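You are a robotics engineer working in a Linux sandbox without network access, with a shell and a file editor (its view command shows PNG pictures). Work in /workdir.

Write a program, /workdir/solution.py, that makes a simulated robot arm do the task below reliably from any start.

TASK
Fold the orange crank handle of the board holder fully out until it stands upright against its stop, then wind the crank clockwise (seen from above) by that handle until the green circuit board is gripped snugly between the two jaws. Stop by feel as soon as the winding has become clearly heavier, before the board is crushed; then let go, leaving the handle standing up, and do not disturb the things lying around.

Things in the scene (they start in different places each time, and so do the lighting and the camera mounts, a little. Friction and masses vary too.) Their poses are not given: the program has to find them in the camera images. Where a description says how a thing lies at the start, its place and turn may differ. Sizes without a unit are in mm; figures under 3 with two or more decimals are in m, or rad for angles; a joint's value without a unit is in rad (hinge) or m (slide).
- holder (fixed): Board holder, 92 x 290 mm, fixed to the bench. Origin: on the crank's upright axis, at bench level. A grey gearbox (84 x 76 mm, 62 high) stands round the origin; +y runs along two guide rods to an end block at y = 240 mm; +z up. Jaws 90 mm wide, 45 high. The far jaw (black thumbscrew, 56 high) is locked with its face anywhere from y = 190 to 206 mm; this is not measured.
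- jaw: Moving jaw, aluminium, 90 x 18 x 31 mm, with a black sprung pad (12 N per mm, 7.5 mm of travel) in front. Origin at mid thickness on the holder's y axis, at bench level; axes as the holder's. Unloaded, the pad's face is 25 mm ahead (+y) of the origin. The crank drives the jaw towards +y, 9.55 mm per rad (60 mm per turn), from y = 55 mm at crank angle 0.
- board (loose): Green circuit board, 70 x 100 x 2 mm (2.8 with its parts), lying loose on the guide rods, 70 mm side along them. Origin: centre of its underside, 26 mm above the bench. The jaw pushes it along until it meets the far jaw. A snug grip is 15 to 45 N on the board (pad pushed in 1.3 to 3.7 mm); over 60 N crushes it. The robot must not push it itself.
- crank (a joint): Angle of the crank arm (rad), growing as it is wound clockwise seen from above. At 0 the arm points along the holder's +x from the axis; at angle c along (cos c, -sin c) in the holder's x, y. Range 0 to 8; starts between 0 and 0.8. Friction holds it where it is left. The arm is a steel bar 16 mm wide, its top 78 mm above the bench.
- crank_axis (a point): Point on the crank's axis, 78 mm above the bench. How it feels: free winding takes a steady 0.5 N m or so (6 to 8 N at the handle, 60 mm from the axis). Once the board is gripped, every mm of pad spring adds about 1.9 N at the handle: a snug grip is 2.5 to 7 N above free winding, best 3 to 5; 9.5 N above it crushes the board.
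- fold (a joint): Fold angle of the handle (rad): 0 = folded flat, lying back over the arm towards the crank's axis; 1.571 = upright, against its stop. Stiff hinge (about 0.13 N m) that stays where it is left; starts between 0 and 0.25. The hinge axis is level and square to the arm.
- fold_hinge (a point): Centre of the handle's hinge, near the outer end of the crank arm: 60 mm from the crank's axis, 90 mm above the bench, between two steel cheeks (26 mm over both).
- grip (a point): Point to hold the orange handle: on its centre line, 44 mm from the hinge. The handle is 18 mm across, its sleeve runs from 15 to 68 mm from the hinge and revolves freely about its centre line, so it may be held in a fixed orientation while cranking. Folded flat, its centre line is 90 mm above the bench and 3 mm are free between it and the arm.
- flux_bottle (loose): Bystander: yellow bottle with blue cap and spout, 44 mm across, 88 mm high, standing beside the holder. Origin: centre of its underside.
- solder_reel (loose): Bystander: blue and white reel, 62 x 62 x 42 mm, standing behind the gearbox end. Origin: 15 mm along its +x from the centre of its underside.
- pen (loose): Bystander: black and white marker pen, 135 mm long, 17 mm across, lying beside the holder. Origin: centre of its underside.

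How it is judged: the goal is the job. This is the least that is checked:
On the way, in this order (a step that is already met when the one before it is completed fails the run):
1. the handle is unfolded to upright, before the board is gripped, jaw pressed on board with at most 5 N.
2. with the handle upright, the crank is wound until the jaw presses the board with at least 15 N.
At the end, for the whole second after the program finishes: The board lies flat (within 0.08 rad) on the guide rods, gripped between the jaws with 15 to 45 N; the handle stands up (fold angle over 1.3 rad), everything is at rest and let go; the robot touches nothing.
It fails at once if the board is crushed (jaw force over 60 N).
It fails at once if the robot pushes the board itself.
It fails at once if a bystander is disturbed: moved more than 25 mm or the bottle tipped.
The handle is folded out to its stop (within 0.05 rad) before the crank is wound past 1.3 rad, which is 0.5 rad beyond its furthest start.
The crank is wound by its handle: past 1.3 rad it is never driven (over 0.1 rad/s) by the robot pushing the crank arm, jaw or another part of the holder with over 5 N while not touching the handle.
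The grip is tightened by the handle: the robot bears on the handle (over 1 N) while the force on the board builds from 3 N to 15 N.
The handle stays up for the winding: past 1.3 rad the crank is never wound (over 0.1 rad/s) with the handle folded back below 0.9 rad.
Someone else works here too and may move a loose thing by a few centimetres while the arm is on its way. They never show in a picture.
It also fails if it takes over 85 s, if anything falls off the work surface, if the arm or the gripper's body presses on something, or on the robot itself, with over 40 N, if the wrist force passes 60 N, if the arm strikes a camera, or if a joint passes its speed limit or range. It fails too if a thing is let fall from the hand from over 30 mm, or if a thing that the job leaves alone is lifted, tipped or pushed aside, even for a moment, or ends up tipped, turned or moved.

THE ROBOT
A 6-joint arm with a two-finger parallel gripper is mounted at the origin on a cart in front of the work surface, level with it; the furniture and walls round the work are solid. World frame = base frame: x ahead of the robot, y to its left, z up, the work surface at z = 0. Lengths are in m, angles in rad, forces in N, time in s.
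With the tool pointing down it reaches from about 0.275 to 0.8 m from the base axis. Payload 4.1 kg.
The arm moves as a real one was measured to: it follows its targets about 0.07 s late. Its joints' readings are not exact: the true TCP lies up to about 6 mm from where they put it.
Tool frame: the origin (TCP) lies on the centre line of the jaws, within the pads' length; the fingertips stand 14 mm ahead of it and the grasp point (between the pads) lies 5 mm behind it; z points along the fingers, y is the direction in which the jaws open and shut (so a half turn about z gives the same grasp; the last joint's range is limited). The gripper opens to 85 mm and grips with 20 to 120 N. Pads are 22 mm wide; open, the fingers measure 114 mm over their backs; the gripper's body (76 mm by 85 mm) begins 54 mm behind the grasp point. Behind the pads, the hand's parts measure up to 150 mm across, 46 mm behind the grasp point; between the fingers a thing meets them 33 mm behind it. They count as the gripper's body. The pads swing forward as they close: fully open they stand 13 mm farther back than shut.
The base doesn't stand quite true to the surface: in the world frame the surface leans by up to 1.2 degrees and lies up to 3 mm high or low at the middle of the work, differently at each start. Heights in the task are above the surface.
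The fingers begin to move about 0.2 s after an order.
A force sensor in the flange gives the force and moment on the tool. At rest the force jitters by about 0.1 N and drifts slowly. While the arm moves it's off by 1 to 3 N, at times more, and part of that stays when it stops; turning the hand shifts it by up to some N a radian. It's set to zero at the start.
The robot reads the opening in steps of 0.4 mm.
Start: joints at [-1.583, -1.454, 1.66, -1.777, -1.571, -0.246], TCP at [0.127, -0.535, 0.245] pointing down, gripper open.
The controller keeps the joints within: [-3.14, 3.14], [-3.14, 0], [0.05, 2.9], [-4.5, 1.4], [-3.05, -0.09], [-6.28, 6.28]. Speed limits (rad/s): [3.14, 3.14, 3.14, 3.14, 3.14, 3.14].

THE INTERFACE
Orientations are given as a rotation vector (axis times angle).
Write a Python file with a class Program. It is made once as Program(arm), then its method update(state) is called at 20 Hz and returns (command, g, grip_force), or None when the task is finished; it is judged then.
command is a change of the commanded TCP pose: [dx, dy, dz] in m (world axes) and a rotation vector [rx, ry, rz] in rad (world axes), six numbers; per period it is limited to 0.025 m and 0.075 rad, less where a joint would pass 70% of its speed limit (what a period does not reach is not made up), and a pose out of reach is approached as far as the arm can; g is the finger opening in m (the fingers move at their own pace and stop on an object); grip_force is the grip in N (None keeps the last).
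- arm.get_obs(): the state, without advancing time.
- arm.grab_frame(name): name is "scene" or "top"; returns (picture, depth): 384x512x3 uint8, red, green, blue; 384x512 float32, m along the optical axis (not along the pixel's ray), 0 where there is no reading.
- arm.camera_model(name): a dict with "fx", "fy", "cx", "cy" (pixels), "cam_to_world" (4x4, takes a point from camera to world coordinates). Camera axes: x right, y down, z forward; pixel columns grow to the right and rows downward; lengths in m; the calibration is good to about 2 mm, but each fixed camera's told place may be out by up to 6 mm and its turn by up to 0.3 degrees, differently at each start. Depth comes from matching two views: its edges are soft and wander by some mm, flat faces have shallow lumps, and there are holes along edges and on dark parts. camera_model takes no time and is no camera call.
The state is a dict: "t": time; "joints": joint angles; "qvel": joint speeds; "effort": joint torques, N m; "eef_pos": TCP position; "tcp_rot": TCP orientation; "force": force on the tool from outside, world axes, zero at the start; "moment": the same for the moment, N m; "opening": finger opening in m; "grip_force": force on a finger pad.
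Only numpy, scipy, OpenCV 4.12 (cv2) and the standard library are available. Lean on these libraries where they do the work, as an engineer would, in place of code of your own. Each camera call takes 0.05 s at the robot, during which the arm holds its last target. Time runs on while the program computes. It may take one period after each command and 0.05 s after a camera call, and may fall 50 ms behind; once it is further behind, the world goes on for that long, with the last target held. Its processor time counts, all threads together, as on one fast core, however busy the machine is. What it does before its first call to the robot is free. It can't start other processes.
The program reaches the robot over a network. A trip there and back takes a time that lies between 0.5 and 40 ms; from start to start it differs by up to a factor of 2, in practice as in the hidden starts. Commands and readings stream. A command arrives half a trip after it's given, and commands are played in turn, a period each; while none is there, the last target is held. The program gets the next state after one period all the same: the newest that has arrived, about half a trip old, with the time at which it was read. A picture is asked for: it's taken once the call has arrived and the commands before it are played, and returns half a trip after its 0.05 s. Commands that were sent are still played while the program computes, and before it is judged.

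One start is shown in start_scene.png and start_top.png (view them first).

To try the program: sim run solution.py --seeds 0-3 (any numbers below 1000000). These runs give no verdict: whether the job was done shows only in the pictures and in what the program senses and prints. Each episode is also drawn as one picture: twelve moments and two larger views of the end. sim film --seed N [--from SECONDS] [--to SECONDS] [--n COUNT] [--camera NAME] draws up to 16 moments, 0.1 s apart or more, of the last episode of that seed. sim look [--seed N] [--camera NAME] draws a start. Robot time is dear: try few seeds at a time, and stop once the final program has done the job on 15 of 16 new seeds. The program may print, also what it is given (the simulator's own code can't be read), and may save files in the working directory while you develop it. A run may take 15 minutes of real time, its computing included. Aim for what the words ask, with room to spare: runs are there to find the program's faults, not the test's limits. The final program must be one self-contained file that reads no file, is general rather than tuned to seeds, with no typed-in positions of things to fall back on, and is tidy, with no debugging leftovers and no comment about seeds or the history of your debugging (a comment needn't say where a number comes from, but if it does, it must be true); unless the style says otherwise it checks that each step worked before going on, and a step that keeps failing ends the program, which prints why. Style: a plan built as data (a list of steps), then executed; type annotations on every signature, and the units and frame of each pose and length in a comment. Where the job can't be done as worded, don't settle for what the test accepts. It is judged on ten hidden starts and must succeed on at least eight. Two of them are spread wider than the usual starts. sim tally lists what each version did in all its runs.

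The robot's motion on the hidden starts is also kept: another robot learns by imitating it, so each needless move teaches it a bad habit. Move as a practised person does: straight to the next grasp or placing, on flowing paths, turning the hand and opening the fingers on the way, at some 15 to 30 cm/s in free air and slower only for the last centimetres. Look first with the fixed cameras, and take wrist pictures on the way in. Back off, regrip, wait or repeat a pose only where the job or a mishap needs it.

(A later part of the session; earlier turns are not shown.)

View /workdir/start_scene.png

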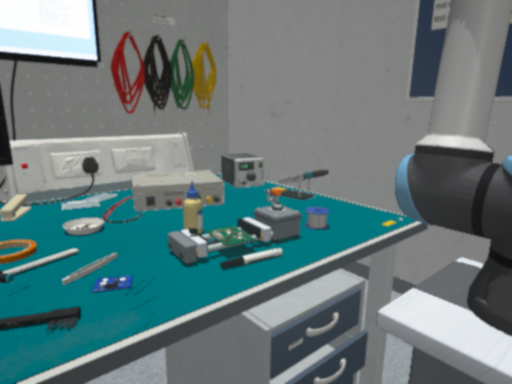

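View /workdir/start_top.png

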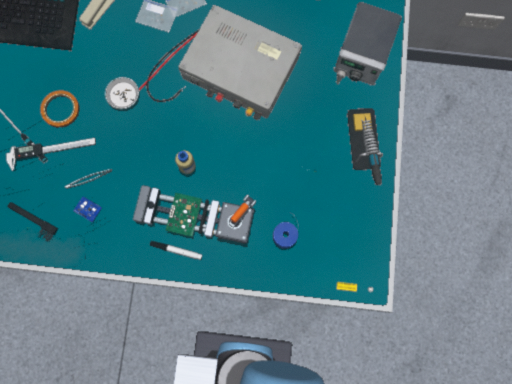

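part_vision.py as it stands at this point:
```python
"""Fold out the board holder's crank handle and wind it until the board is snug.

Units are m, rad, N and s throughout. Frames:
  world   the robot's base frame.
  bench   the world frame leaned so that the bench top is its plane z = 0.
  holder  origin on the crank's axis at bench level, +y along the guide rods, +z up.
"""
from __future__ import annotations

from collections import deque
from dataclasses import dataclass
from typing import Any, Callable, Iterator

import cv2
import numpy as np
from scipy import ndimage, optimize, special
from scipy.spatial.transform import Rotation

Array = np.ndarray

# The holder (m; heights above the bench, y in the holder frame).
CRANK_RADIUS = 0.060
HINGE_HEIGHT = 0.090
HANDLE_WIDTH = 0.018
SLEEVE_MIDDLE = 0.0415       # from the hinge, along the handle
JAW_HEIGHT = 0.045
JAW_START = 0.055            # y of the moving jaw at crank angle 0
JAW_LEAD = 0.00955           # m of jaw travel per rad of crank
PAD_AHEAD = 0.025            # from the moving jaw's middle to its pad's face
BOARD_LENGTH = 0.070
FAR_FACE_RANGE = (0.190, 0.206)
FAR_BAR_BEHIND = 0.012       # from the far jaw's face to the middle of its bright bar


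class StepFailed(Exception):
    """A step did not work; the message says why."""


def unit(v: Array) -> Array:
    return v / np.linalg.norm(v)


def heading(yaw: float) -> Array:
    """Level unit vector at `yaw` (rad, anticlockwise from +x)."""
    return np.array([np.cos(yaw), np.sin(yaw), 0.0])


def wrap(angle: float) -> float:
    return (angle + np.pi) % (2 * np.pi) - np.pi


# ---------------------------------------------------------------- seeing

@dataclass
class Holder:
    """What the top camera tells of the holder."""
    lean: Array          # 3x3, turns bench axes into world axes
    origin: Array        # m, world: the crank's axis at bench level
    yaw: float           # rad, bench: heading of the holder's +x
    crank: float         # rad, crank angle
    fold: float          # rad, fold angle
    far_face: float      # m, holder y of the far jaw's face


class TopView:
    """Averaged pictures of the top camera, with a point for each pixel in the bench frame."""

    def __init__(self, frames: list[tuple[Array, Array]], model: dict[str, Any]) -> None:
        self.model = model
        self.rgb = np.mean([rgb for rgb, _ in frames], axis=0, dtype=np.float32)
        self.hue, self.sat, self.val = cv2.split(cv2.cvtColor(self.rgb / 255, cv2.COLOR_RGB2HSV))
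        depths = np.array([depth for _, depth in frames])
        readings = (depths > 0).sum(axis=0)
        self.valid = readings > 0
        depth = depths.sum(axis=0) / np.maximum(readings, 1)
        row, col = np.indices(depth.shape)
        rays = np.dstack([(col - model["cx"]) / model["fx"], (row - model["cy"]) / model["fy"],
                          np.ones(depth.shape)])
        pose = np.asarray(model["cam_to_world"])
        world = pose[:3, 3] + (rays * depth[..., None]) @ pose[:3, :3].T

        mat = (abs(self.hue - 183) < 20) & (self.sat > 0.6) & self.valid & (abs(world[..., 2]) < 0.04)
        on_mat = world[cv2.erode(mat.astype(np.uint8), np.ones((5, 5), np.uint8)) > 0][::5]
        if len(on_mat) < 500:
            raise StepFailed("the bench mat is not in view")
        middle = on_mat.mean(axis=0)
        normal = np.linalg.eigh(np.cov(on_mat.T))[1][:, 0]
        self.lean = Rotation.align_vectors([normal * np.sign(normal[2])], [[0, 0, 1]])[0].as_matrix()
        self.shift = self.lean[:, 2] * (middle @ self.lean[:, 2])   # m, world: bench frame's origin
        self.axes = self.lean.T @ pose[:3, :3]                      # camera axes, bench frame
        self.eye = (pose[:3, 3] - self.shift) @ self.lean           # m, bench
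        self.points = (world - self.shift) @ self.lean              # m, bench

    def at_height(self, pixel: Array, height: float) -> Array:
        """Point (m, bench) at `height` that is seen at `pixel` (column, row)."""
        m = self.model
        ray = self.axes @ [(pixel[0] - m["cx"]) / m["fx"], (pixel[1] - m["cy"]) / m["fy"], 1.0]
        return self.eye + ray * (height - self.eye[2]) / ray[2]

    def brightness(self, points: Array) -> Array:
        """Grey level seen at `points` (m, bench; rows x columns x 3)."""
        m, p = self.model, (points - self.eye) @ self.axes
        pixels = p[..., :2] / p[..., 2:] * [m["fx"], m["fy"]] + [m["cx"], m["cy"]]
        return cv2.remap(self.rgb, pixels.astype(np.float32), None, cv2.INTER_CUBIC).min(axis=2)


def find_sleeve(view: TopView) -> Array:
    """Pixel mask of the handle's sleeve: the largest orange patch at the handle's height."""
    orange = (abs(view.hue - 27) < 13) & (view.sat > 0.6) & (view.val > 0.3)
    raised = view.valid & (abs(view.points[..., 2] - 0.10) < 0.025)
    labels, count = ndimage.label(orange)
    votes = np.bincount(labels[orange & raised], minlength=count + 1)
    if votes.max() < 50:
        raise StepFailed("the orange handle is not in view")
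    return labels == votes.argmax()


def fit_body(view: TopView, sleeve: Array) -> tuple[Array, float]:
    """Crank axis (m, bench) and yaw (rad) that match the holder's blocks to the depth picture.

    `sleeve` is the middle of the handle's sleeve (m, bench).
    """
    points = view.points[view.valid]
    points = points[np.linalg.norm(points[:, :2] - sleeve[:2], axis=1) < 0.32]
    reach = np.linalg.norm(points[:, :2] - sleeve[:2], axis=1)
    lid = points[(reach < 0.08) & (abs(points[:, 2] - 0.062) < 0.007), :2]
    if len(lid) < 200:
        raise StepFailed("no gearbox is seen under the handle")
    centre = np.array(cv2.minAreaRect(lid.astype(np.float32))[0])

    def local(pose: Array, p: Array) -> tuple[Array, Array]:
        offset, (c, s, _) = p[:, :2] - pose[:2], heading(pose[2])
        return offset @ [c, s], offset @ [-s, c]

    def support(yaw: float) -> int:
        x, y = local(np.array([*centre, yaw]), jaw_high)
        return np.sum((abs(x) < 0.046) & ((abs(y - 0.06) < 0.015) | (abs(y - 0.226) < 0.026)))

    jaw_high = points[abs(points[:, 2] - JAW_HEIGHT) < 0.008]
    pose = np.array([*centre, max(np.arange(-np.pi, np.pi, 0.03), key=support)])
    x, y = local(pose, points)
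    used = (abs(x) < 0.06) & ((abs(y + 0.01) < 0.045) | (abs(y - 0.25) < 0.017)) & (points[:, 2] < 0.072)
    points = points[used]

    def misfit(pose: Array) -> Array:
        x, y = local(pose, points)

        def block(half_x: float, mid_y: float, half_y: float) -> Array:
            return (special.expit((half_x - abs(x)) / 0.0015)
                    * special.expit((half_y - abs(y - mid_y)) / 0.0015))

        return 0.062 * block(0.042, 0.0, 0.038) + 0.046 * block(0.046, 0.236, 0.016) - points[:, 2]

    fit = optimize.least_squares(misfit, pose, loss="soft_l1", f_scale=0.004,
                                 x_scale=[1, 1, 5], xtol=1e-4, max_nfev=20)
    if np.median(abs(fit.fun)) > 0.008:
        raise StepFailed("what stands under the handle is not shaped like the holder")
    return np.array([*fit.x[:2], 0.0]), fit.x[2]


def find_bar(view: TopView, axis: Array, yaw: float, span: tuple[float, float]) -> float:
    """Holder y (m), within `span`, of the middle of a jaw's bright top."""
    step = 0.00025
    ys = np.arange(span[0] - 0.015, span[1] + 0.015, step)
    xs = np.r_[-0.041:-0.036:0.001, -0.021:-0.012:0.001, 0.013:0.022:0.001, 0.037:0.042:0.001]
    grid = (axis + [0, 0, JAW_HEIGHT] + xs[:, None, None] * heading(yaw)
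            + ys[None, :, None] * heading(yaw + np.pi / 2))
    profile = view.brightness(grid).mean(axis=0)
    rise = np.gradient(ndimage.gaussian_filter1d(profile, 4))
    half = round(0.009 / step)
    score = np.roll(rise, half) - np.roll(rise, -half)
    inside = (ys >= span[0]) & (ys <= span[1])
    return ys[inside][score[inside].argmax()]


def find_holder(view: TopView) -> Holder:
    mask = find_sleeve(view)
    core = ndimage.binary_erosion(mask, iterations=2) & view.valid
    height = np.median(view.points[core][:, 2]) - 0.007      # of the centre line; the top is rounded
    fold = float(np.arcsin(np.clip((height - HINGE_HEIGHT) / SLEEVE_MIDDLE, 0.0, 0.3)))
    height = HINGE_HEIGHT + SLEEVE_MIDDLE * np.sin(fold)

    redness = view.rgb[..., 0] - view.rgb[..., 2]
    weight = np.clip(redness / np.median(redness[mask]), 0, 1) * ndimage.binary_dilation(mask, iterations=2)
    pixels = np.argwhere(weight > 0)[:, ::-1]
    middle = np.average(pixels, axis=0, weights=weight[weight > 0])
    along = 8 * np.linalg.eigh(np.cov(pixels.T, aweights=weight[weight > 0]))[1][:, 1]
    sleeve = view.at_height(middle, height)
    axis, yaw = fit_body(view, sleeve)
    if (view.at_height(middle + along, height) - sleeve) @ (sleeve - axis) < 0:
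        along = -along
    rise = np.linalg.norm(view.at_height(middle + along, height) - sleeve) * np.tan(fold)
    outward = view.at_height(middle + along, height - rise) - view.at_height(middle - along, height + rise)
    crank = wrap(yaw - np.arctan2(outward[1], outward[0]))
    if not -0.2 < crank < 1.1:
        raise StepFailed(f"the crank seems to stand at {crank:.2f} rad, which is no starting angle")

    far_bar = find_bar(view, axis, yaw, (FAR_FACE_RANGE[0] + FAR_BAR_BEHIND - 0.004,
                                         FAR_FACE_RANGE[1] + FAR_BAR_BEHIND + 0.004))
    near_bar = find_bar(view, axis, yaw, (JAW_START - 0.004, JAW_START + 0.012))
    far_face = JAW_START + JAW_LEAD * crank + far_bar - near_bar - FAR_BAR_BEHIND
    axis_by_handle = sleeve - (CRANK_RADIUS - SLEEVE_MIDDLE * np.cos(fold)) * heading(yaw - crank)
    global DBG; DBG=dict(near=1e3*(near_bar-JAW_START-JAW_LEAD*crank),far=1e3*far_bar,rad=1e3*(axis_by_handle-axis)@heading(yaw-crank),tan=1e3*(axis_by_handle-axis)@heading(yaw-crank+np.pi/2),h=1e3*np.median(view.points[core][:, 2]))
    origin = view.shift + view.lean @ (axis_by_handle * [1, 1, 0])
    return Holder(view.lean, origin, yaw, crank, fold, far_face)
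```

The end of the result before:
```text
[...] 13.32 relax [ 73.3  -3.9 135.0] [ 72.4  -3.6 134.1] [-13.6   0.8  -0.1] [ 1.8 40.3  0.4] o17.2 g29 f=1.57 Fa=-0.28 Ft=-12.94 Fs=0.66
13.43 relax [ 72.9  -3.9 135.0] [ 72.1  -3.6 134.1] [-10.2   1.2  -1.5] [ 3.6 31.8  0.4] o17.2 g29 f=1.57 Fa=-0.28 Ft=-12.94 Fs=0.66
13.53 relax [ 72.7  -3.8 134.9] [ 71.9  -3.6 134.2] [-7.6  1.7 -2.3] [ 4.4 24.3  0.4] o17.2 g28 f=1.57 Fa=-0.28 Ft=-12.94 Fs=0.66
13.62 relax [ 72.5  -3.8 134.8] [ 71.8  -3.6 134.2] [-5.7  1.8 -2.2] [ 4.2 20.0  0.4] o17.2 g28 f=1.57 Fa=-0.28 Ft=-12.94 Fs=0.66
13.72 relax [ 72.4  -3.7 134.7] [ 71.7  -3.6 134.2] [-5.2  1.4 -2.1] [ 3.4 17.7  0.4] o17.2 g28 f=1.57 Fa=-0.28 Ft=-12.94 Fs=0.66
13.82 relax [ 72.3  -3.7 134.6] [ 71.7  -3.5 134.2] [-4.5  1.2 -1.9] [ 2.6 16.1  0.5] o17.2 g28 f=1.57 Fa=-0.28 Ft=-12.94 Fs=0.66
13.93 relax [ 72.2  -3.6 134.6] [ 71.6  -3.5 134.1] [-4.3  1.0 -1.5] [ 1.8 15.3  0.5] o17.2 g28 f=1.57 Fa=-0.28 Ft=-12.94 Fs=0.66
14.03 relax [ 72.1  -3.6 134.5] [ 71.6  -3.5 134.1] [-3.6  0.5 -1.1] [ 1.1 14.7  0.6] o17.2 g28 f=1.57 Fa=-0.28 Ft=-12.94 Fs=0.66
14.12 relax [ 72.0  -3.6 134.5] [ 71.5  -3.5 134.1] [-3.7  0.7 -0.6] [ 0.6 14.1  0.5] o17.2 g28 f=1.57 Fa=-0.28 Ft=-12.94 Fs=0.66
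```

```bash
cd /workdir; cat > plot.py <<'E'
import numpy as np,cv2
COL=[(200,0,0),(0,140,0),(0,0,220),(0,140,200),(160,0,160),(90,90,90)]
def panel(x,ys,names,title='',W=900,H=330,ylim=None,vl=()):
    im=np.full((H,W,3),255,np.uint8); x=np.asarray(x)
    lo,hi=ylim or (min(np.nanmin(y) for y in ys),max(np.nanmax(y) for y in ys))
    X=lambda v:(45+(np.asarray(v)-x.min())/(np.ptp(x)+1e-9)*(W-55)).astype(int); Y=lambda v:(H-20-(np.asarray(v)-lo)/(hi-lo+1e-9)*(H-40)).astype(int)
    def ticks(a,b):
        s=10**np.floor(np.log10((b-a)/5+1e-9)); s*=min([1,2,5,10],key=lambda k:abs((b-a)/(s*k)-9)); return np.arange(np.ceil(a/s)*s,b,s)
    for t in ticks(lo,hi): cv2.line(im,(45,int(Y(t))),(W,int(Y(t))),(225,)*3); cv2.putText(im,f'{t:.3g}',(2,int(Y(t))+4),0,.4,(0,0,0))
    for t in ticks(x.min(),x.max()): cv2.line(im,(int(X(t)),0),(int(X(t)),H-20),(225,)*3); cv2.putText(im,f'{t:.3g}',(int(X(t))-10,H-5),0,.4,(0,0,0))
    for t in vl: cv2.line(im,(int(X(t)),0),(int(X(t)),H-20),(0,0,0))
    for i,y in enumerate(ys):
        cv2.polylines(im,[np.c_[X(x),Y(y)].astype(np.int32)],False,COL[i],1,cv2.LINE_AA); cv2.putText(im,names[i],(250+i*90,14),0,.45,COL[i])
    cv2.putText(im,title,(50,14),0,.45,(0,0,0)); return im
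def save(ps,cols=2):
    ps=ps+[ps[0]*0+255]*(-len(ps)%cols)
    cv2.imwrite('/workdir/pics/a.png',np.vstack([np.hstack(ps[i:i+cols]) for i in range(0,len(ps),cols)]))
E
cat > p1.py <<'E'
from plot import *
import pickle,sys
ps=[]
for f in sys.argv[1:]:
    L,h=pickle.load(open(f,'rb')); m0=[l for l in L if l['tag']=='close'][0]['moment']
    W=[l for l in L if l['tag'] in('wind','hold')]; g=lambda k:np.array([l[k] for l in W])
    c=g('c'); c=np.r_[c[0],c[0],c[:-2]]; a=h['yaw']-c; r=np.c_[np.cos(a),np.sin(a),0*a]; t=-np.cross([0,0,1],r)
    F=g('force')-g('zero'); M=g('moment')-m0; FM=np.c_[-M[:,1],M[:,0],0*a]/.265
    d=lambda a,b:(a*b).sum(1); cc=(h['far_face']-.15)/.00955
    ps+=[panel(c,[-d(F,t),-d(FM,t),d(F,r),d(FM,r),F[:,2],g('grip_force')-20],['Ft','Mt','Fr','Mr','Fz','grip'],f,vl=[cc],H=500)]
    print([ (np.round(l['force']-l['zero'],1),np.round((l['moment']-m0)/.265,2)) for l in L if l['tag']=='open'][15:17])
save(ps,1)
E
python3 p1.py data/e_503.pkl data/e_567.pkl; sim film --seed 1 --from 9 --to 15 --n 8
```

View /workdir/pics/a.png

```text
[(array([ 0.4,  0.7, -0.5]), array([ 0.03, -0.04,  0.02])), (array([ 0.3,  0.7, -0.5]), array([ 0.03, -0.03,  0.04]))]
[(array([-0.1, -0.1,  1. ]), array([-0.09,  0.02, -0.02])), (array([0.1, 0.3, 1. ]), array([-0.06, -0.01, -0.04]))]
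picture: /workdir/pics/part_0_1.png
```

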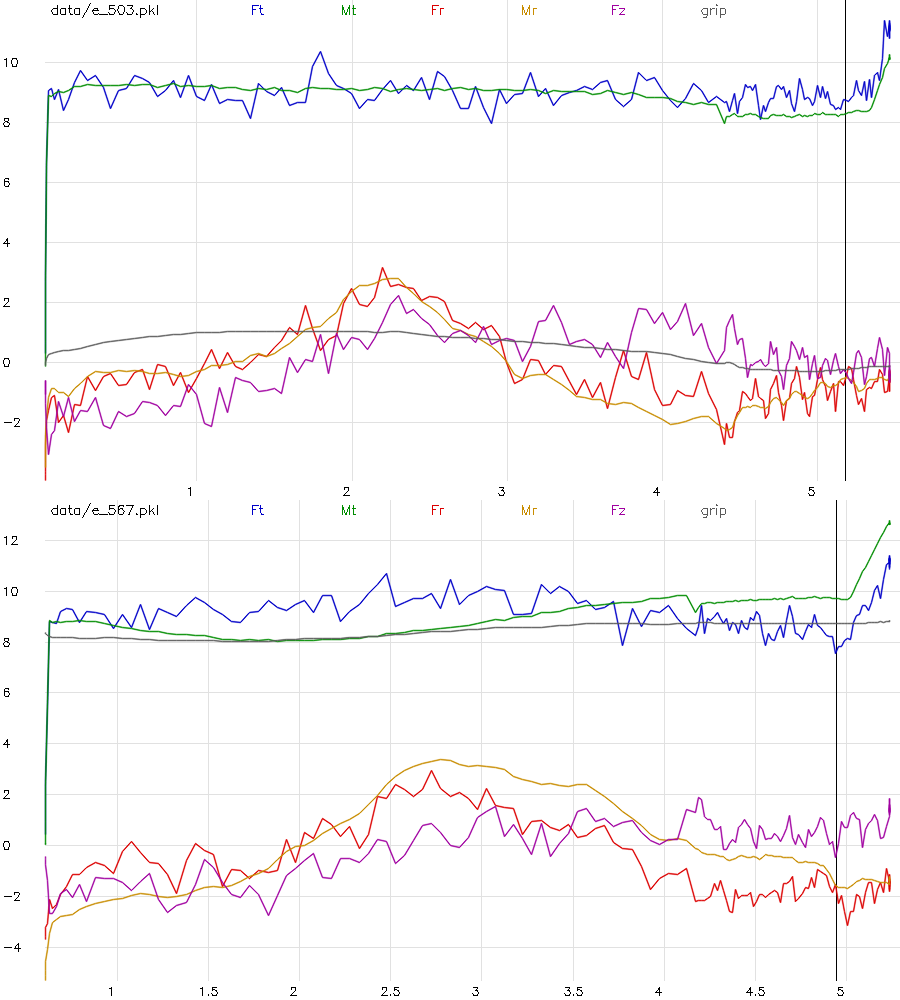

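View /workdir/pics/part_0_1.png

View /workdir/pics/film_10_1.png

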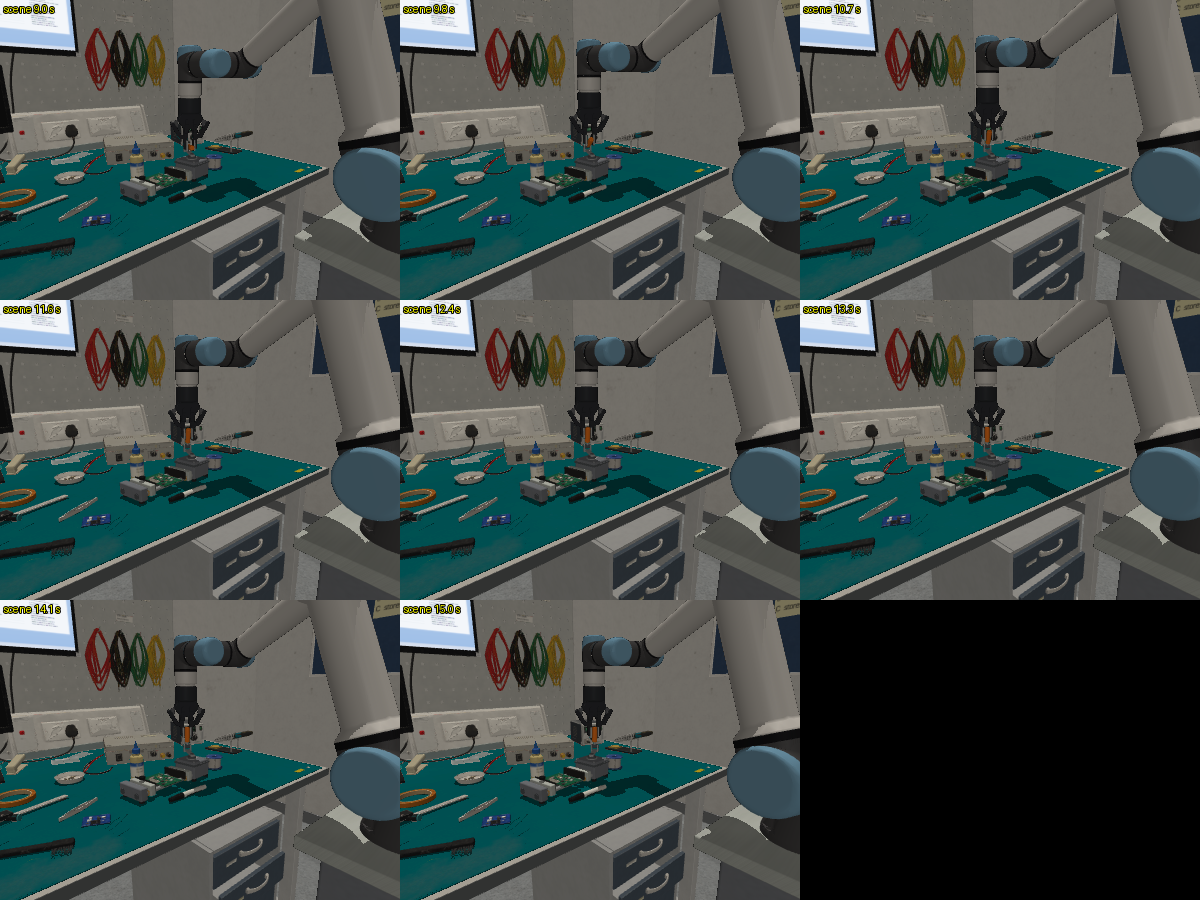

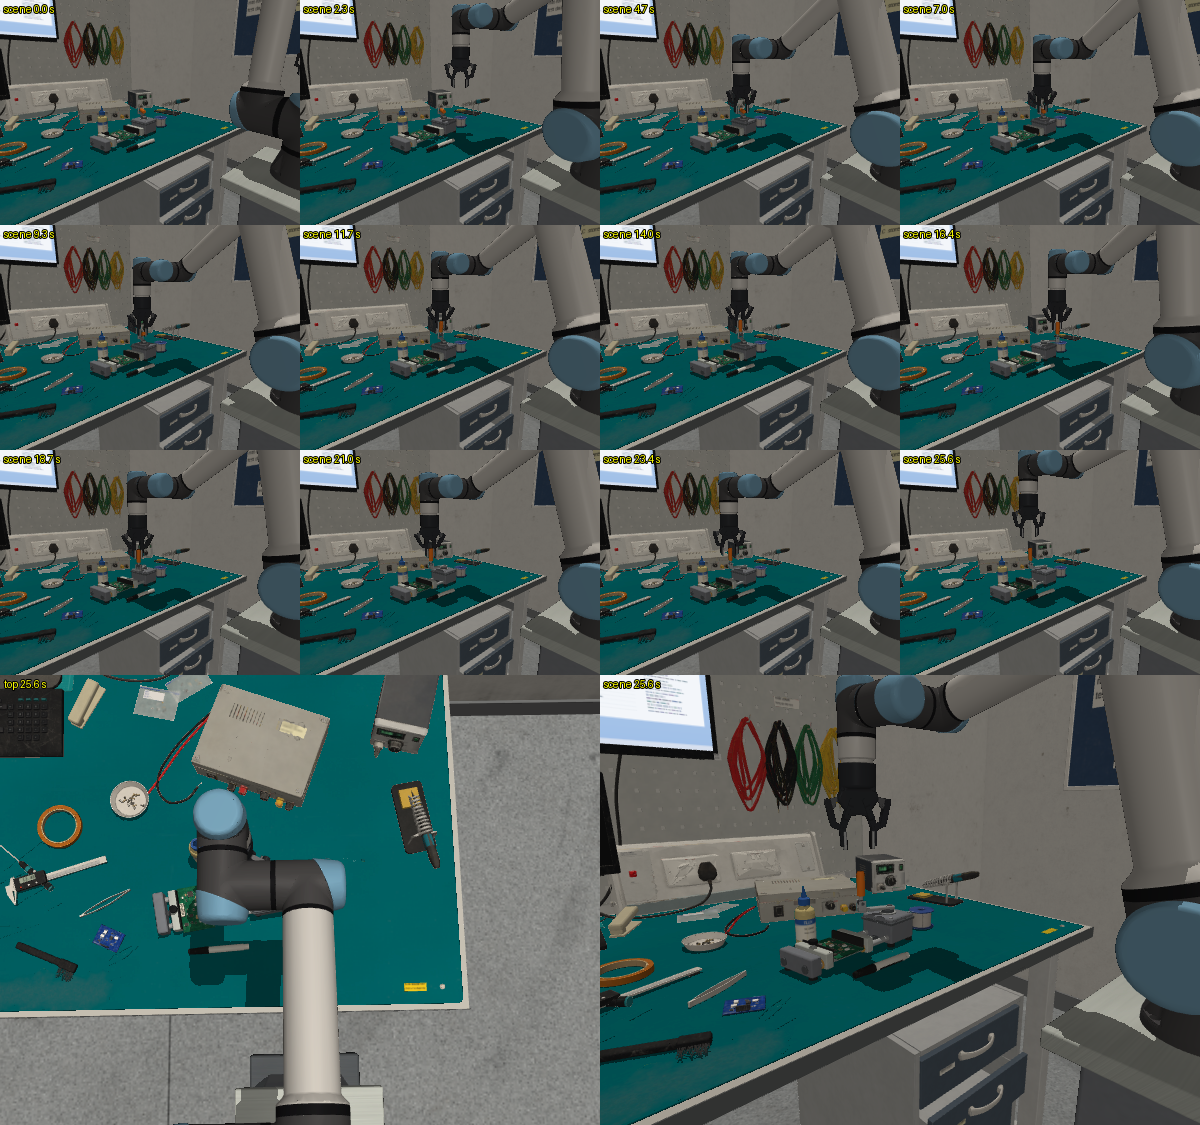

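```bash
cd /workdir; cat > p2.py <<'E'
import pickle,sys,numpy as np
np.set_printoptions(precision=3,suppress=True)
for f in sys.argv[1:]:
    L,h=pickle.load(open(f,'rb')); m0=[l for l in L if l['tag']=='close'][0]['moment']
    a=h['yaw']-h['crank']; r=h['lean']@[np.cos(a),np.sin(a),0]; up=h['lean'][:,2]; B=np.c_[r,np.cross(up,r),up]
    W=[l for l in L if l['tag'] in('wind',)][8:]; g=lambda k:np.array([l[k] for l in W])
    F=(g('force')-g('zero'))@B; M=(g('moment')-m0)@B
    A=np.c_[F[:,:2],np.ones(len(F))]
    print(f,'Mz',np.linalg.lstsq(A,M[:,2],rcond=None)[0],'Mx',np.linalg.lstsq(A,M[:,0],rcond=None)[0],'My',np.linalg.lstsq(A,M[:,1],rcond=None)[0])
    P=(g('eef_pos')-h['origin'])@B
    k=np.linalg.lstsq(np.c_[2*P[:,:2],np.ones(len(P))],(P[:,:2]**2).sum(1),rcond=None)[0]; print(' circle',k[:2]*1e3,1e3*np.sqrt(k[2]+k[:2]@k[:2]), 'z',P[[0,-1],2])
E
python3 p2.py data/e_503.pkl data/e_567.pkl
```

```text
data/e_503.pkl Mz [-0.    -0.009  0.007] Mx [ 0.003  0.266 -0.027] My [-0.255 -0.001 -0.095]
 circle [ 4.144 -1.502] 59.77761997758079 z [0.121 0.121]
data/e_567.pkl Mz [ 0.    -0.007 -0.018] Mx [-0.006  0.266  0.01 ] My [-0.266 -0.005  0.41 ]
 circle [11.018 -4.37 ] 59.72378654782541 z [0.134 0.134]
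```

```bash
cd /workdir; cat > part_motion.py <<'E'


# ---------------------------------------------------------------- moving

PERIOD = 0.05                # s
TIP_AHEAD = 0.013            # m from the TCP to the fingertips, shut on the handle
WRIST_LEVER = 0.26           # m from the force sensor to the handle between the pads
GRIP_FROM_HINGE = 0.040      # m; keeps the pads between the crank's hub and the hinge cheeks
GRIP_DEPTH = 0.012           # m the fingertips reach below the point gripped
CLEAR_OPENING = 0.050        # m; clears the handle whatever the camera's error
SHUT_OPENING = 0.008         # m
PIVOT_GRIP = 20.0            # N; light, so that the handle can swivel between the pads
WIND_GRIP = 40.0             # N
YIELD = 2.5e-5               # m per N and period that the hand gives way
FORCE_LIMIT = 35.0           # N
SNUG_RISE = 4.5              # N at the handle above free winding: about 28 N on the board
RISE_PER_RAD = 15.0          # N at the handle per rad of crank once the board is gripped

Motion = Iterator[None]      # yields once per control period


class Hand:
    """The gripper's target and what it senses."""

    def __init__(self, state: dict[str, Any]) -> None:
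        self.state = state
        self.pos = np.array(state["eef_pos"])               # m, world: TCP target
        self.rot = Rotation.from_rotvec(state["tcp_rot"])   # world: TCP target
        self.opening = float(state["opening"])              # m, target
        self.grip = PIVOT_GRIP                              # N
        self._sent = (self.pos.copy(), self.rot)
        self._recent: deque[Array] = deque(maxlen=4)
        self._zero = np.zeros(6)

    def sense(self, state: dict[str, Any]) -> None:
        self.state = state
        self._recent.append(np.r_[state["force"], state["moment"]])

    def tare(self) -> None:
        self._zero = np.mean(self._recent, axis=0)

    @property
    def force(self) -> Array:
        """N, world: force on the hand."""
        return (self._recent[-1] - self._zero)[:3]

    @property
    def side_force(self) -> Array:
        """N, world: force across the fingers, from the wrist moment, which is the steadier reading."""
        moment = (self._recent[-1] - self._zero)[3:]
        return np.cross(moment, self.rot.apply([0, 0, 1])) / WRIST_LEVER

    def check_hold(self) -> None:
        if self.state["opening"] < HANDLE_WIDTH - 0.003:
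            raise StepFailed("the handle slipped out of the fingers")
        if np.linalg.norm(self.force) > FORCE_LIMIT:
            raise StepFailed("the handle resists too much")

    def command(self) -> tuple[Array, float, float]:
        """Change of target since the last call (m and rad, world), opening (m) and grip (N)."""
        pos, rot = self._sent
        self._sent = (self.pos.copy(), self.rot)
        return np.r_[self.pos - pos, (self.rot * rot.inv()).as_rotvec()], self.opening, self.grip


def glide(corners: list[Array], speed: float) -> Iterator[tuple[Array, float]]:
    """Point (m) and share of the way for each period, along the Bezier curve of `corners` (m).

    Cruises at `speed` (m/s), starts smoothly and slows down for the last centimetres.
    """
    curve = interpolate.BPoly(np.array(corners)[:, None, :], [0, 1])(np.linspace(0, 1, 200))
    way = np.r_[0, np.cumsum(np.linalg.norm(np.diff(curve, axis=0), axis=1))]
    done, now = 0.0, 0.0
    while done < way[-1]:
        now = min(speed, now + 0.8 * PERIOD, np.sqrt(2 * 0.25 * (way[-1] - done)))
        done = min(way[-1], done + now * PERIOD)
        yield np.array([np.interp(done, way, axis) for axis in curve.T]), done / way[-1]


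@dataclass(frozen=True)
class Step:
    name: str
    action: Callable[[], Motion]
    retry_from: str | None = None    # step to go back to after a failure; None ends the program


class Program:
    MAX_RETRIES = 3

    def __init__(self, arm: Any) -> None:
        self.arm = arm
        self.hand = Hand(arm.get_obs())
        self.holder: Holder
        self.grip_shift = np.zeros(3)    # m, world: correction to the grip point after a bad grasp
        self.free_force: float | None = None   # N at the handle, kept once the winding gets heavier
        self.plan = [
            Step("look", self.look, retry_from="look"),
            Step("reach", self.reach, retry_from="reach"),
            Step("grasp", self.grasp, retry_from="reach"),
            Step("unfold", self.unfold, retry_from="reach"),
            Step("wind", self.wind),
            Step("let go", self.let_go),
        ]
        self.run = self.execute()

    def update(self, state: dict[str, Any]) -> tuple[Array, float, float] | None:
        self.hand.sense(state)
        try:
            next(self.run)
        except StopIteration:
            return None
        return self.hand.command()

    def execute(self) -> Motion:
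        names = [step.name for step in self.plan]
        index, retries = 0, 0
        while index < len(self.plan):
            step = self.plan[index]
            self.tag = step.name
            try:
                yield from step.action()
                index += 1
            except StepFailed as failure:
                print(f"{step.name}: {failure}")
                if step.name not in ("look", "let go"):
                    yield from self.withdraw(0.035)
                retries += 1
                if step.retry_from is None or retries > self.MAX_RETRIES:
                    print(f"Giving up at step '{step.name}'.")
                    return
                index = names.index(step.retry_from)

    def look(self) -> Motion:
        frames = [self.arm.grab_frame("top") for _ in range(2)]
        self.holder = find_holder(TopView(frames, self.arm.camera_model("top")))
        yield from ()

    def reach(self) -> Motion:
        """Sweep to the handle and come down astride it, jaws along the hinge's axis."""
        hand, holder = self.hand, self.holder
        up, outward = holder.up, holder.outward(holder.crank)
        goal = (holder.hinge + GRIP_FROM_HINGE * holder.along_handle(holder.fold)
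                + (TIP_AHEAD - GRIP_DEPTH) * up + self.grip_shift)
        x_axis = outward * np.sign(outward @ hand.rot.apply([1, 0, 0]))
        start_rot = hand.rot
        turn = (Rotation.from_matrix(np.c_[x_axis, np.cross(x_axis, up), -up]) * start_rot.inv()).as_rotvec()
        drop = (hand.pos - goal) @ up
        corners = [hand.pos, (hand.pos + goal + drop * up) / 2, goal + 0.9 * drop * up,
                   goal + 0.65 * drop * up, goal]
        hand.opening, hand.grip = CLEAR_OPENING, PIVOT_GRIP
        for hand.pos, share in glide(corners, 0.28):
            part = min(1.0, share / 0.85)
            hand.rot = Rotation.from_rotvec(turn * part * part * (3 - 2 * part)) * start_rot
            if (hand.pos - goal) @ up > 0.045 or share < 0.1:
                hand.tare()
            elif hand.force @ up > 10.0:
                self.grip_shift += 0.006 * up
                raise StepFailed("a finger landed on something")
            yield

    def grasp(self) -> Motion:
        """Close gently; the finger that touches first draws the hand onto the handle's centre line."""
        hand, holder = self.hand, self.holder
        across = np.cross(holder.up, holder.outward(holder.crank))
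        closing, start, settled = 0.0012, hand.pos, 0     # m per period; m, world; periods
        for tick in range(70):
            hand.opening = max(SHUT_OPENING, hand.opening - closing)
            opening = hand.state["opening"]
            if tick <= 6:    # the fingers have hardly begun to move
                hand.tare()
            push = hand.side_force @ across
            follow = np.sign(push) * closing / 2 if abs(push) > 1.5 and opening > HANDLE_WIDTH + 0.004 else 0
            held = hand.state["grip_force"] > 0.75 * PIVOT_GRIP
            if tick > 6:
                hand.pos = hand.pos + across * (YIELD * push + (0 if held else follow))
            settled = settled + 1 if held and abs(push) < 4.0 else 0
            if settled >= 2 or opening < HANDLE_WIDTH - 0.004:
                break
            yield
        holder.origin = holder.origin + hand.pos - start
        if opening < HANDLE_WIDTH - 0.003:
            self.grip_shift -= 0.008 * holder.up
            raise StepFailed("the fingers closed above the handle")
        if opening > HANDLE_WIDTH + 0.002:
            self.grip_shift += 0.005 * holder.up
            raise StepFailed("the fingers closed on something wider than the handle")
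        hand.opening = SHUT_OPENING

    def unfold(self) -> Motion:
        """Carry the handle round its hinge, letting it swivel in the pads, until the stop is felt."""
        hand, holder = self.hand, self.holder
        outward = holder.outward(holder.crank)
        across = np.cross(holder.up, outward)
        radius = GRIP_FROM_HINGE + RADD       # m; the handle swivels near the pads' inner edge
        to_go, speed = radius * (np.pi / 2 - holder.fold), 0.0     # m along the arc; m/s
        history: list[tuple[float, float]] = []                    # (m to go, N of resistance)
        while to_go > -0.025:
            hand.check_hold()
            resistance = -hand.side_force @ outward
            before = [force for place, force in history if place > to_go + 0.003]
            self.x = dict(f=holder.fold, Fa=hand.force @ holder.along_handle(holder.fold), Ft=resistance, Fs=to_go*1e3)
            if holder.fold > 1.1 and before and resistance > max(before) + 3.0:
                holder.fold = np.pi / 2
                return
            history.append((to_go, resistance))
            speed = min(speed + 0.01, np.interp(to_go, [0.006, 0.022], [0.012, 0.050]))
            along = holder.along_handle(holder.fold)
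            give = along * (hand.force @ along - AXIAL) + across * (hand.side_force @ across)
            hand.pos = hand.pos + speed * PERIOD * np.cross(across, along) + YIELD * give
            to_go -= speed * PERIOD
            holder.fold = np.pi / 2 - max(0.0, to_go) / radius
            yield
        raise StepFailed("the handle's stop was not felt")

    def wind(self) -> Motion:
        """Carry the handle round the crank's axis until the winding is SNUG_RISE heavier."""
        hand, holder = self.hand, self.holder
        up = holder.up
        hand.grip = WIND_GRIP
        outward = holder.outward(holder.crank)
        hand.pos = hand.pos - 0.0015 * outward       # takes the load off the stop
        centre = hand.pos - CRANK_RADIUS * outward   # m, world: centre of the TCP's circle
        expected = contact_angle(holder.far_face)    # rad; only tells where to slow down
        start, rate = holder.crank, 0.0              # rad; rad/s
        history: list[tuple[float, float]] = []      # (rad of crank, N of resistance)
        while holder.crank < contact_angle(FAR_FACE_RANGE[1]) + 0.6:
            hand.check_hold()
            spoke = hand.state["eef_pos"] - centre
            outward = unit(spoke - up * (spoke @ up))
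            forward = np.cross(outward, up)
            lead = float(np.arcsin(holder.outward(holder.crank) @ forward))   # rad still to be played
            angle, resistance = holder.crank - lead, -hand.side_force @ forward
            rise = 0.0
            if angle > start + 0.4:
                history.append((angle, resistance))
                recent = [force for place, force in history if place > angle - 0.6]
                rise = resistance - ndimage.median_filter(recent, 3, mode="nearest").min()
            coming = rise + RISE_PER_RAD * lead if rise > 1.5 else 0.0
            self.x = dict(c=angle, Ft=resistance, Fs=rise, Fa=coming)
            if coming > SNUG_RISE:
                if angle < contact_angle(FAR_FACE_RANGE[0]) - 0.3:
                    raise StepFailed("the crank jams before the jaws can have met the board")
                return
            cruise = np.interp(expected - holder.crank, [0.3, 0.9], [0.45, 1.5])
            rate = min(rate + 0.2, 0.2 if coming else cruise)
            holder.crank += rate * PERIOD
            centre = centre + YIELD * (outward * (hand.side_force @ outward + 2.0) + up * (hand.force @ up))
            hand.pos = centre + CRANK_RADIUS * holder.outward(holder.crank)
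            yield
        raise StepFailed("the winding never became heavier")

    def let_go(self) -> Motion:
        yield from self.withdraw(0.07)

    def withdraw(self, height: float) -> Motion:
        """Open the fingers, easing off the handle meanwhile, and rise by `height` (m)."""
        hand, up = self.hand, self.holder.up
        hand.opening = CLEAR_OPENING
        for _ in range(30):
            if hand.state["opening"] > HANDLE_WIDTH + 0.010:
                break
            hand.pos = hand.pos + YIELD * hand.side_force
            yield
        for hand.pos, _ in glide([hand.pos, hand.pos + height * up], 0.2):
            yield
E
python3 - <<'E'
s=open('/workdir/part_vision.py').read()
s=s.replace("from scipy import ndimage","from scipy import interpolate, ndimage").replace("FAR_BAR_BEHIND = 0.012 ","FAR_BAR_BEHIND = 0.011 ")
s=s.replace('''face


class TopView''','''face

    @property
    def up(self) -> Array:
        """Unit vector, world: the bench's normal."""
        return self.lean[:, 2]

    @property
    def hinge(self) -> Array:
        """m, world: centre of the handle's hinge."""
        return self.origin + CRANK_RADIUS * self.outward(self.crank) + HINGE_HEIGHT * self.up

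    def outward(self, crank: float) -> Array:
        """Unit vector, world: along the crank arm at angle `crank` (rad)."""
        return self.lean @ heading(self.yaw - crank)

    def along_handle(self, fold: float) -> Array:
        """Unit vector, world: from the hinge along the handle at angle `fold` (rad)."""
        return np.sin(fold) * self.up - np.cos(fold) * self.outward(self.crank)


def contact_angle(far_face: float) -> float:
    """Crank angle (rad) at which the board meets a far jaw whose face is at `far_face` (m, holder y)."""
    return (far_face - BOARD_LENGTH - PAD_AHEAD - JAW_START) / JAW_LEAD


class TopView''')
import re
s=re.sub(r"    global DBG.*\n","",s)
s=s.replace('''    return Holder(view.lean''','''    # The bench lies closer to z = 0 (3 mm) than the camera can tell, so the camera counts for little.
    origin[2] -= 0.75 * (origin + 0.1 * view.lean @ heading(yaw + np.pi / 2))[2]
    return Holder(view.lean''')
open('/workdir/part_vision.py','w').write(s)
E
cat > dev.py <<'E'

import pickle
_P=Program
class Program(_P):
    def __init__(s,arm):
        s.x={}; s.log=[]; s.h0=None; super().__init__(arm)
    def update(s,st):
        s.x={}
        r=super().update(st)
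        if s.h0 is None and hasattr(s,'holder'): s.h0=dict(s.holder.__dict__)
        s.log.append(dict(st,tag=s.tag,cmd=s.hand.pos.copy(),zero=s.hand._zero[:3],mzero=s.hand._zero[3:],**s.x))
        if r is None:
            n=f"/workdir/data/r_{int(s.h0['origin'][0]*1e3)}_{int(s.h0['origin'][1]*1e3)}.pkl"; print(n)
            pickle.dump((s.log,s.h0),open(n,'wb'))
        return r
E
cat > rep.py <<'E'
from plot import *
import pickle,sys
np.set_printoptions(precision=1,suppress=True,linewidth=200)
ps=[]
for f in sys.argv[1:]:
    L,h=pickle.load(open(f,'rb'))
    a=h['yaw']-h['crank']; r=h['lean']@[np.cos(a),np.sin(a),0]; up=h['lean'][:,2]; B=np.c_[r,np.cross(up,r),up]
    def G(tag,need=None):
        W=[l for l in L if l['tag']==tag and (need is None or need in l)]; return lambda k:np.array([l[k] for l in W])
    g=G('grasp'); s=f"{f[7:-4]:9} c0={h['crank']:.2f} f0={h['fold']:.2f} lat={(g('cmd')[-1]-g('cmd')[0])@B[:,1]*1e3:.1f} Fg={abs((g('force')-g('zero'))@B[:,1])[7:].max():.0f}"
    g=G('unfold','f'); P=(g('eef_pos')-g('eef_pos')[0])@B*1e3; F=(g('force')-g('zero'))@B
    s+=f" fold r={P[-1,0]:.0f} z={P[-1,2]:.0f} togo={g('Fs')[-1]:.0f}"
    ps.append(panel(P[:,0],[g('Ft'),g('Fa'),-F[:,0],g('grip_force'),g('opening')*1e3],['M','Fax','Fr','grip','open'],f,W=620,H=260))
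    try:
        g=G('wind','c'); F=(g('force')-g('zero'))@B; M=(g('moment')-g('mzero'))@B; c=g('c'); Fy=M[:,0]/.26
        off=[np.polyfit(Fy[m],M[m,2],1)[0]*1e3 for m in ((c>c[0]+.1)&(c<c[0]+2.3),c>c[0]+2.3)]
        P=(g('eef_pos')-h['origin'])@B
        k=np.linalg.lstsq(np.c_[2*P[:,:2],np.ones(len(P))],(P[:,:2]**2).sum(1),rcond=None)[0]
        cc=(h['far_face']-.15)/.00955; m=(g('Fs')>1)&(c>c[-1]-.4); sl,ic=np.polyfit(c[m],g('Fs')[m],1)
        e=G('let go'); aa=h['yaw']-c[-1]-.02; fw=np.array([np.sin(aa),-np.cos(aa),0]); peak=(-np.cross(e('moment')-e('mzero'),-up)@fw/.26).max()-(g('Ft')[-1]-g('Fs')[-1])
        s+=f" off={np.array(off)} ctr={k[:2]*1e3} R={1e3*np.sqrt(k[2]+k[:2]@k[:2]):.1f} free={g('Ft')[-1]-g('Fs')[-1]:.1f} slope={sl:.1f} knee-exp={-ic/sl-cc:.2f} peak={peak:.2f} maxrise_before={g('Fs')[c<-ic/sl-.02].max():.1f} open={g('opening').min()*1e3:.1f} T={L[-1]['t']:.1f}"
        aa=a-(c-h['crank'])-a; rr=np.c_[np.cos(aa),np.sin(aa),0*aa]; tt=np.c_[np.sin(aa),-np.cos(aa),0*aa]
        ps.append(panel(c,[g('Ft'),-(F*tt).sum(1),(F*rr).sum(1),F[:,2],g('Fs')],['Mt','Ft','Fr','Fz','rise'],W=620,H=260,vl=[cc]))
    except Exception as e: s+=repr(e); ps.append(ps[-1]*0)
    print(s)
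save(ps,4 if len(ps)>8 else 2)
E
(cat part_vision.py part_motion.py dev.py; echo "RADD=.004;AXIAL=0.") > e.py; sim run e.py --seeds 0-3; python3 rep.py data/r_*
```

View /workdir/pics/a.png

```text
seed 0: ran (15.73 s, 0.06 s of it while the program computed)
  peaks (forces smoothed over 0.04 s; joint_speed as a share of its limit): {'wrist_N': 22.07, 'joint_speed': 0.23}
  printed:
    /workdir/data/r_503_82.pkl
seed 1: ran (15.92 s, 0.06 s of it while the program computed)
  peaks (forces smoothed over 0.04 s; joint_speed as a share of its limit): {'wrist_N': 21.82, 'joint_speed': 0.22}
  printed:
    /workdir/data/r_567_89.pkl
seed 2: ran (15.47 s, 0.07 s of it while the program computed)
  peaks (forces smoothed over 0.04 s; joint_speed as a share of its limit): {'wrist_N': 18.93, 'joint_speed': 0.2}
  printed:
    /workdir/data/r_533_-53.pkl
seed 3: ran (15.1 s, 0.05 s of it while the program computed)
  peaks (forces smoothed over 0.04 s; joint_speed as a share of its limit): {'wrist_N': 17.72, 'joint_speed': 0.21}
  printed:
    /workdir/data/r_498_-53.pkl
seed 0 drawn, picture: /workdir/pics/film_14_0.png
seed 1 drawn, picture: /workdir/pics/film_14_1.png
seed 2 drawn, picture: /workdir/pics/film_14_2.png
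seed 3 drawn, picture: /workdir/pics/film_14_3.png
4 run
498_-53   c0=0.01 f0=0.27 lat=7.3 Fg=10 fold r=48 z=31 togo=-8 off=[-10.5 -11.1] ctr=[8.9 7.3] R=59.9 free=9.0 slope=13.5 knee-exp=-0.02 peak=4.11 maxrise_before=0.2 open=16.0 T=13.8
503_82    c0=0.02 f0=0.01 lat=-0.9 Fg=10 fold r=44 z=39 togo=-1 off=[-7.6 -7.8] ctr=[ 3.3 -1.5] R=59.9 free=9.1 slope=13.7 knee-exp=0.04 peak=4.14 maxrise_before=0.3 open=16.8 T=14.4
533_-53   c0=0.28 f0=0.13 lat=-3.4 Fg=9 fold r=45 z=35 togo=-2 off=[-9.8 -9.4] ctr=[ 4.8 -3.8] R=59.9 free=8.7 slope=14.0 knee-exp=0.05 peak=4.05 maxrise_before=0.2 open=16.4 T=14.1
567_89    c0=0.60 f0=0.05 lat=-4.0 Fg=9 fold r=52 z=41 togo=-10 off=[-6.6 -6.9] ctr=[11.  -4.4] R=59.9 free=9.6 slope=13.4 knee-exp=-0.04 peak=4.03 maxrise_before=0.5 open=16.8 T=14.6
```

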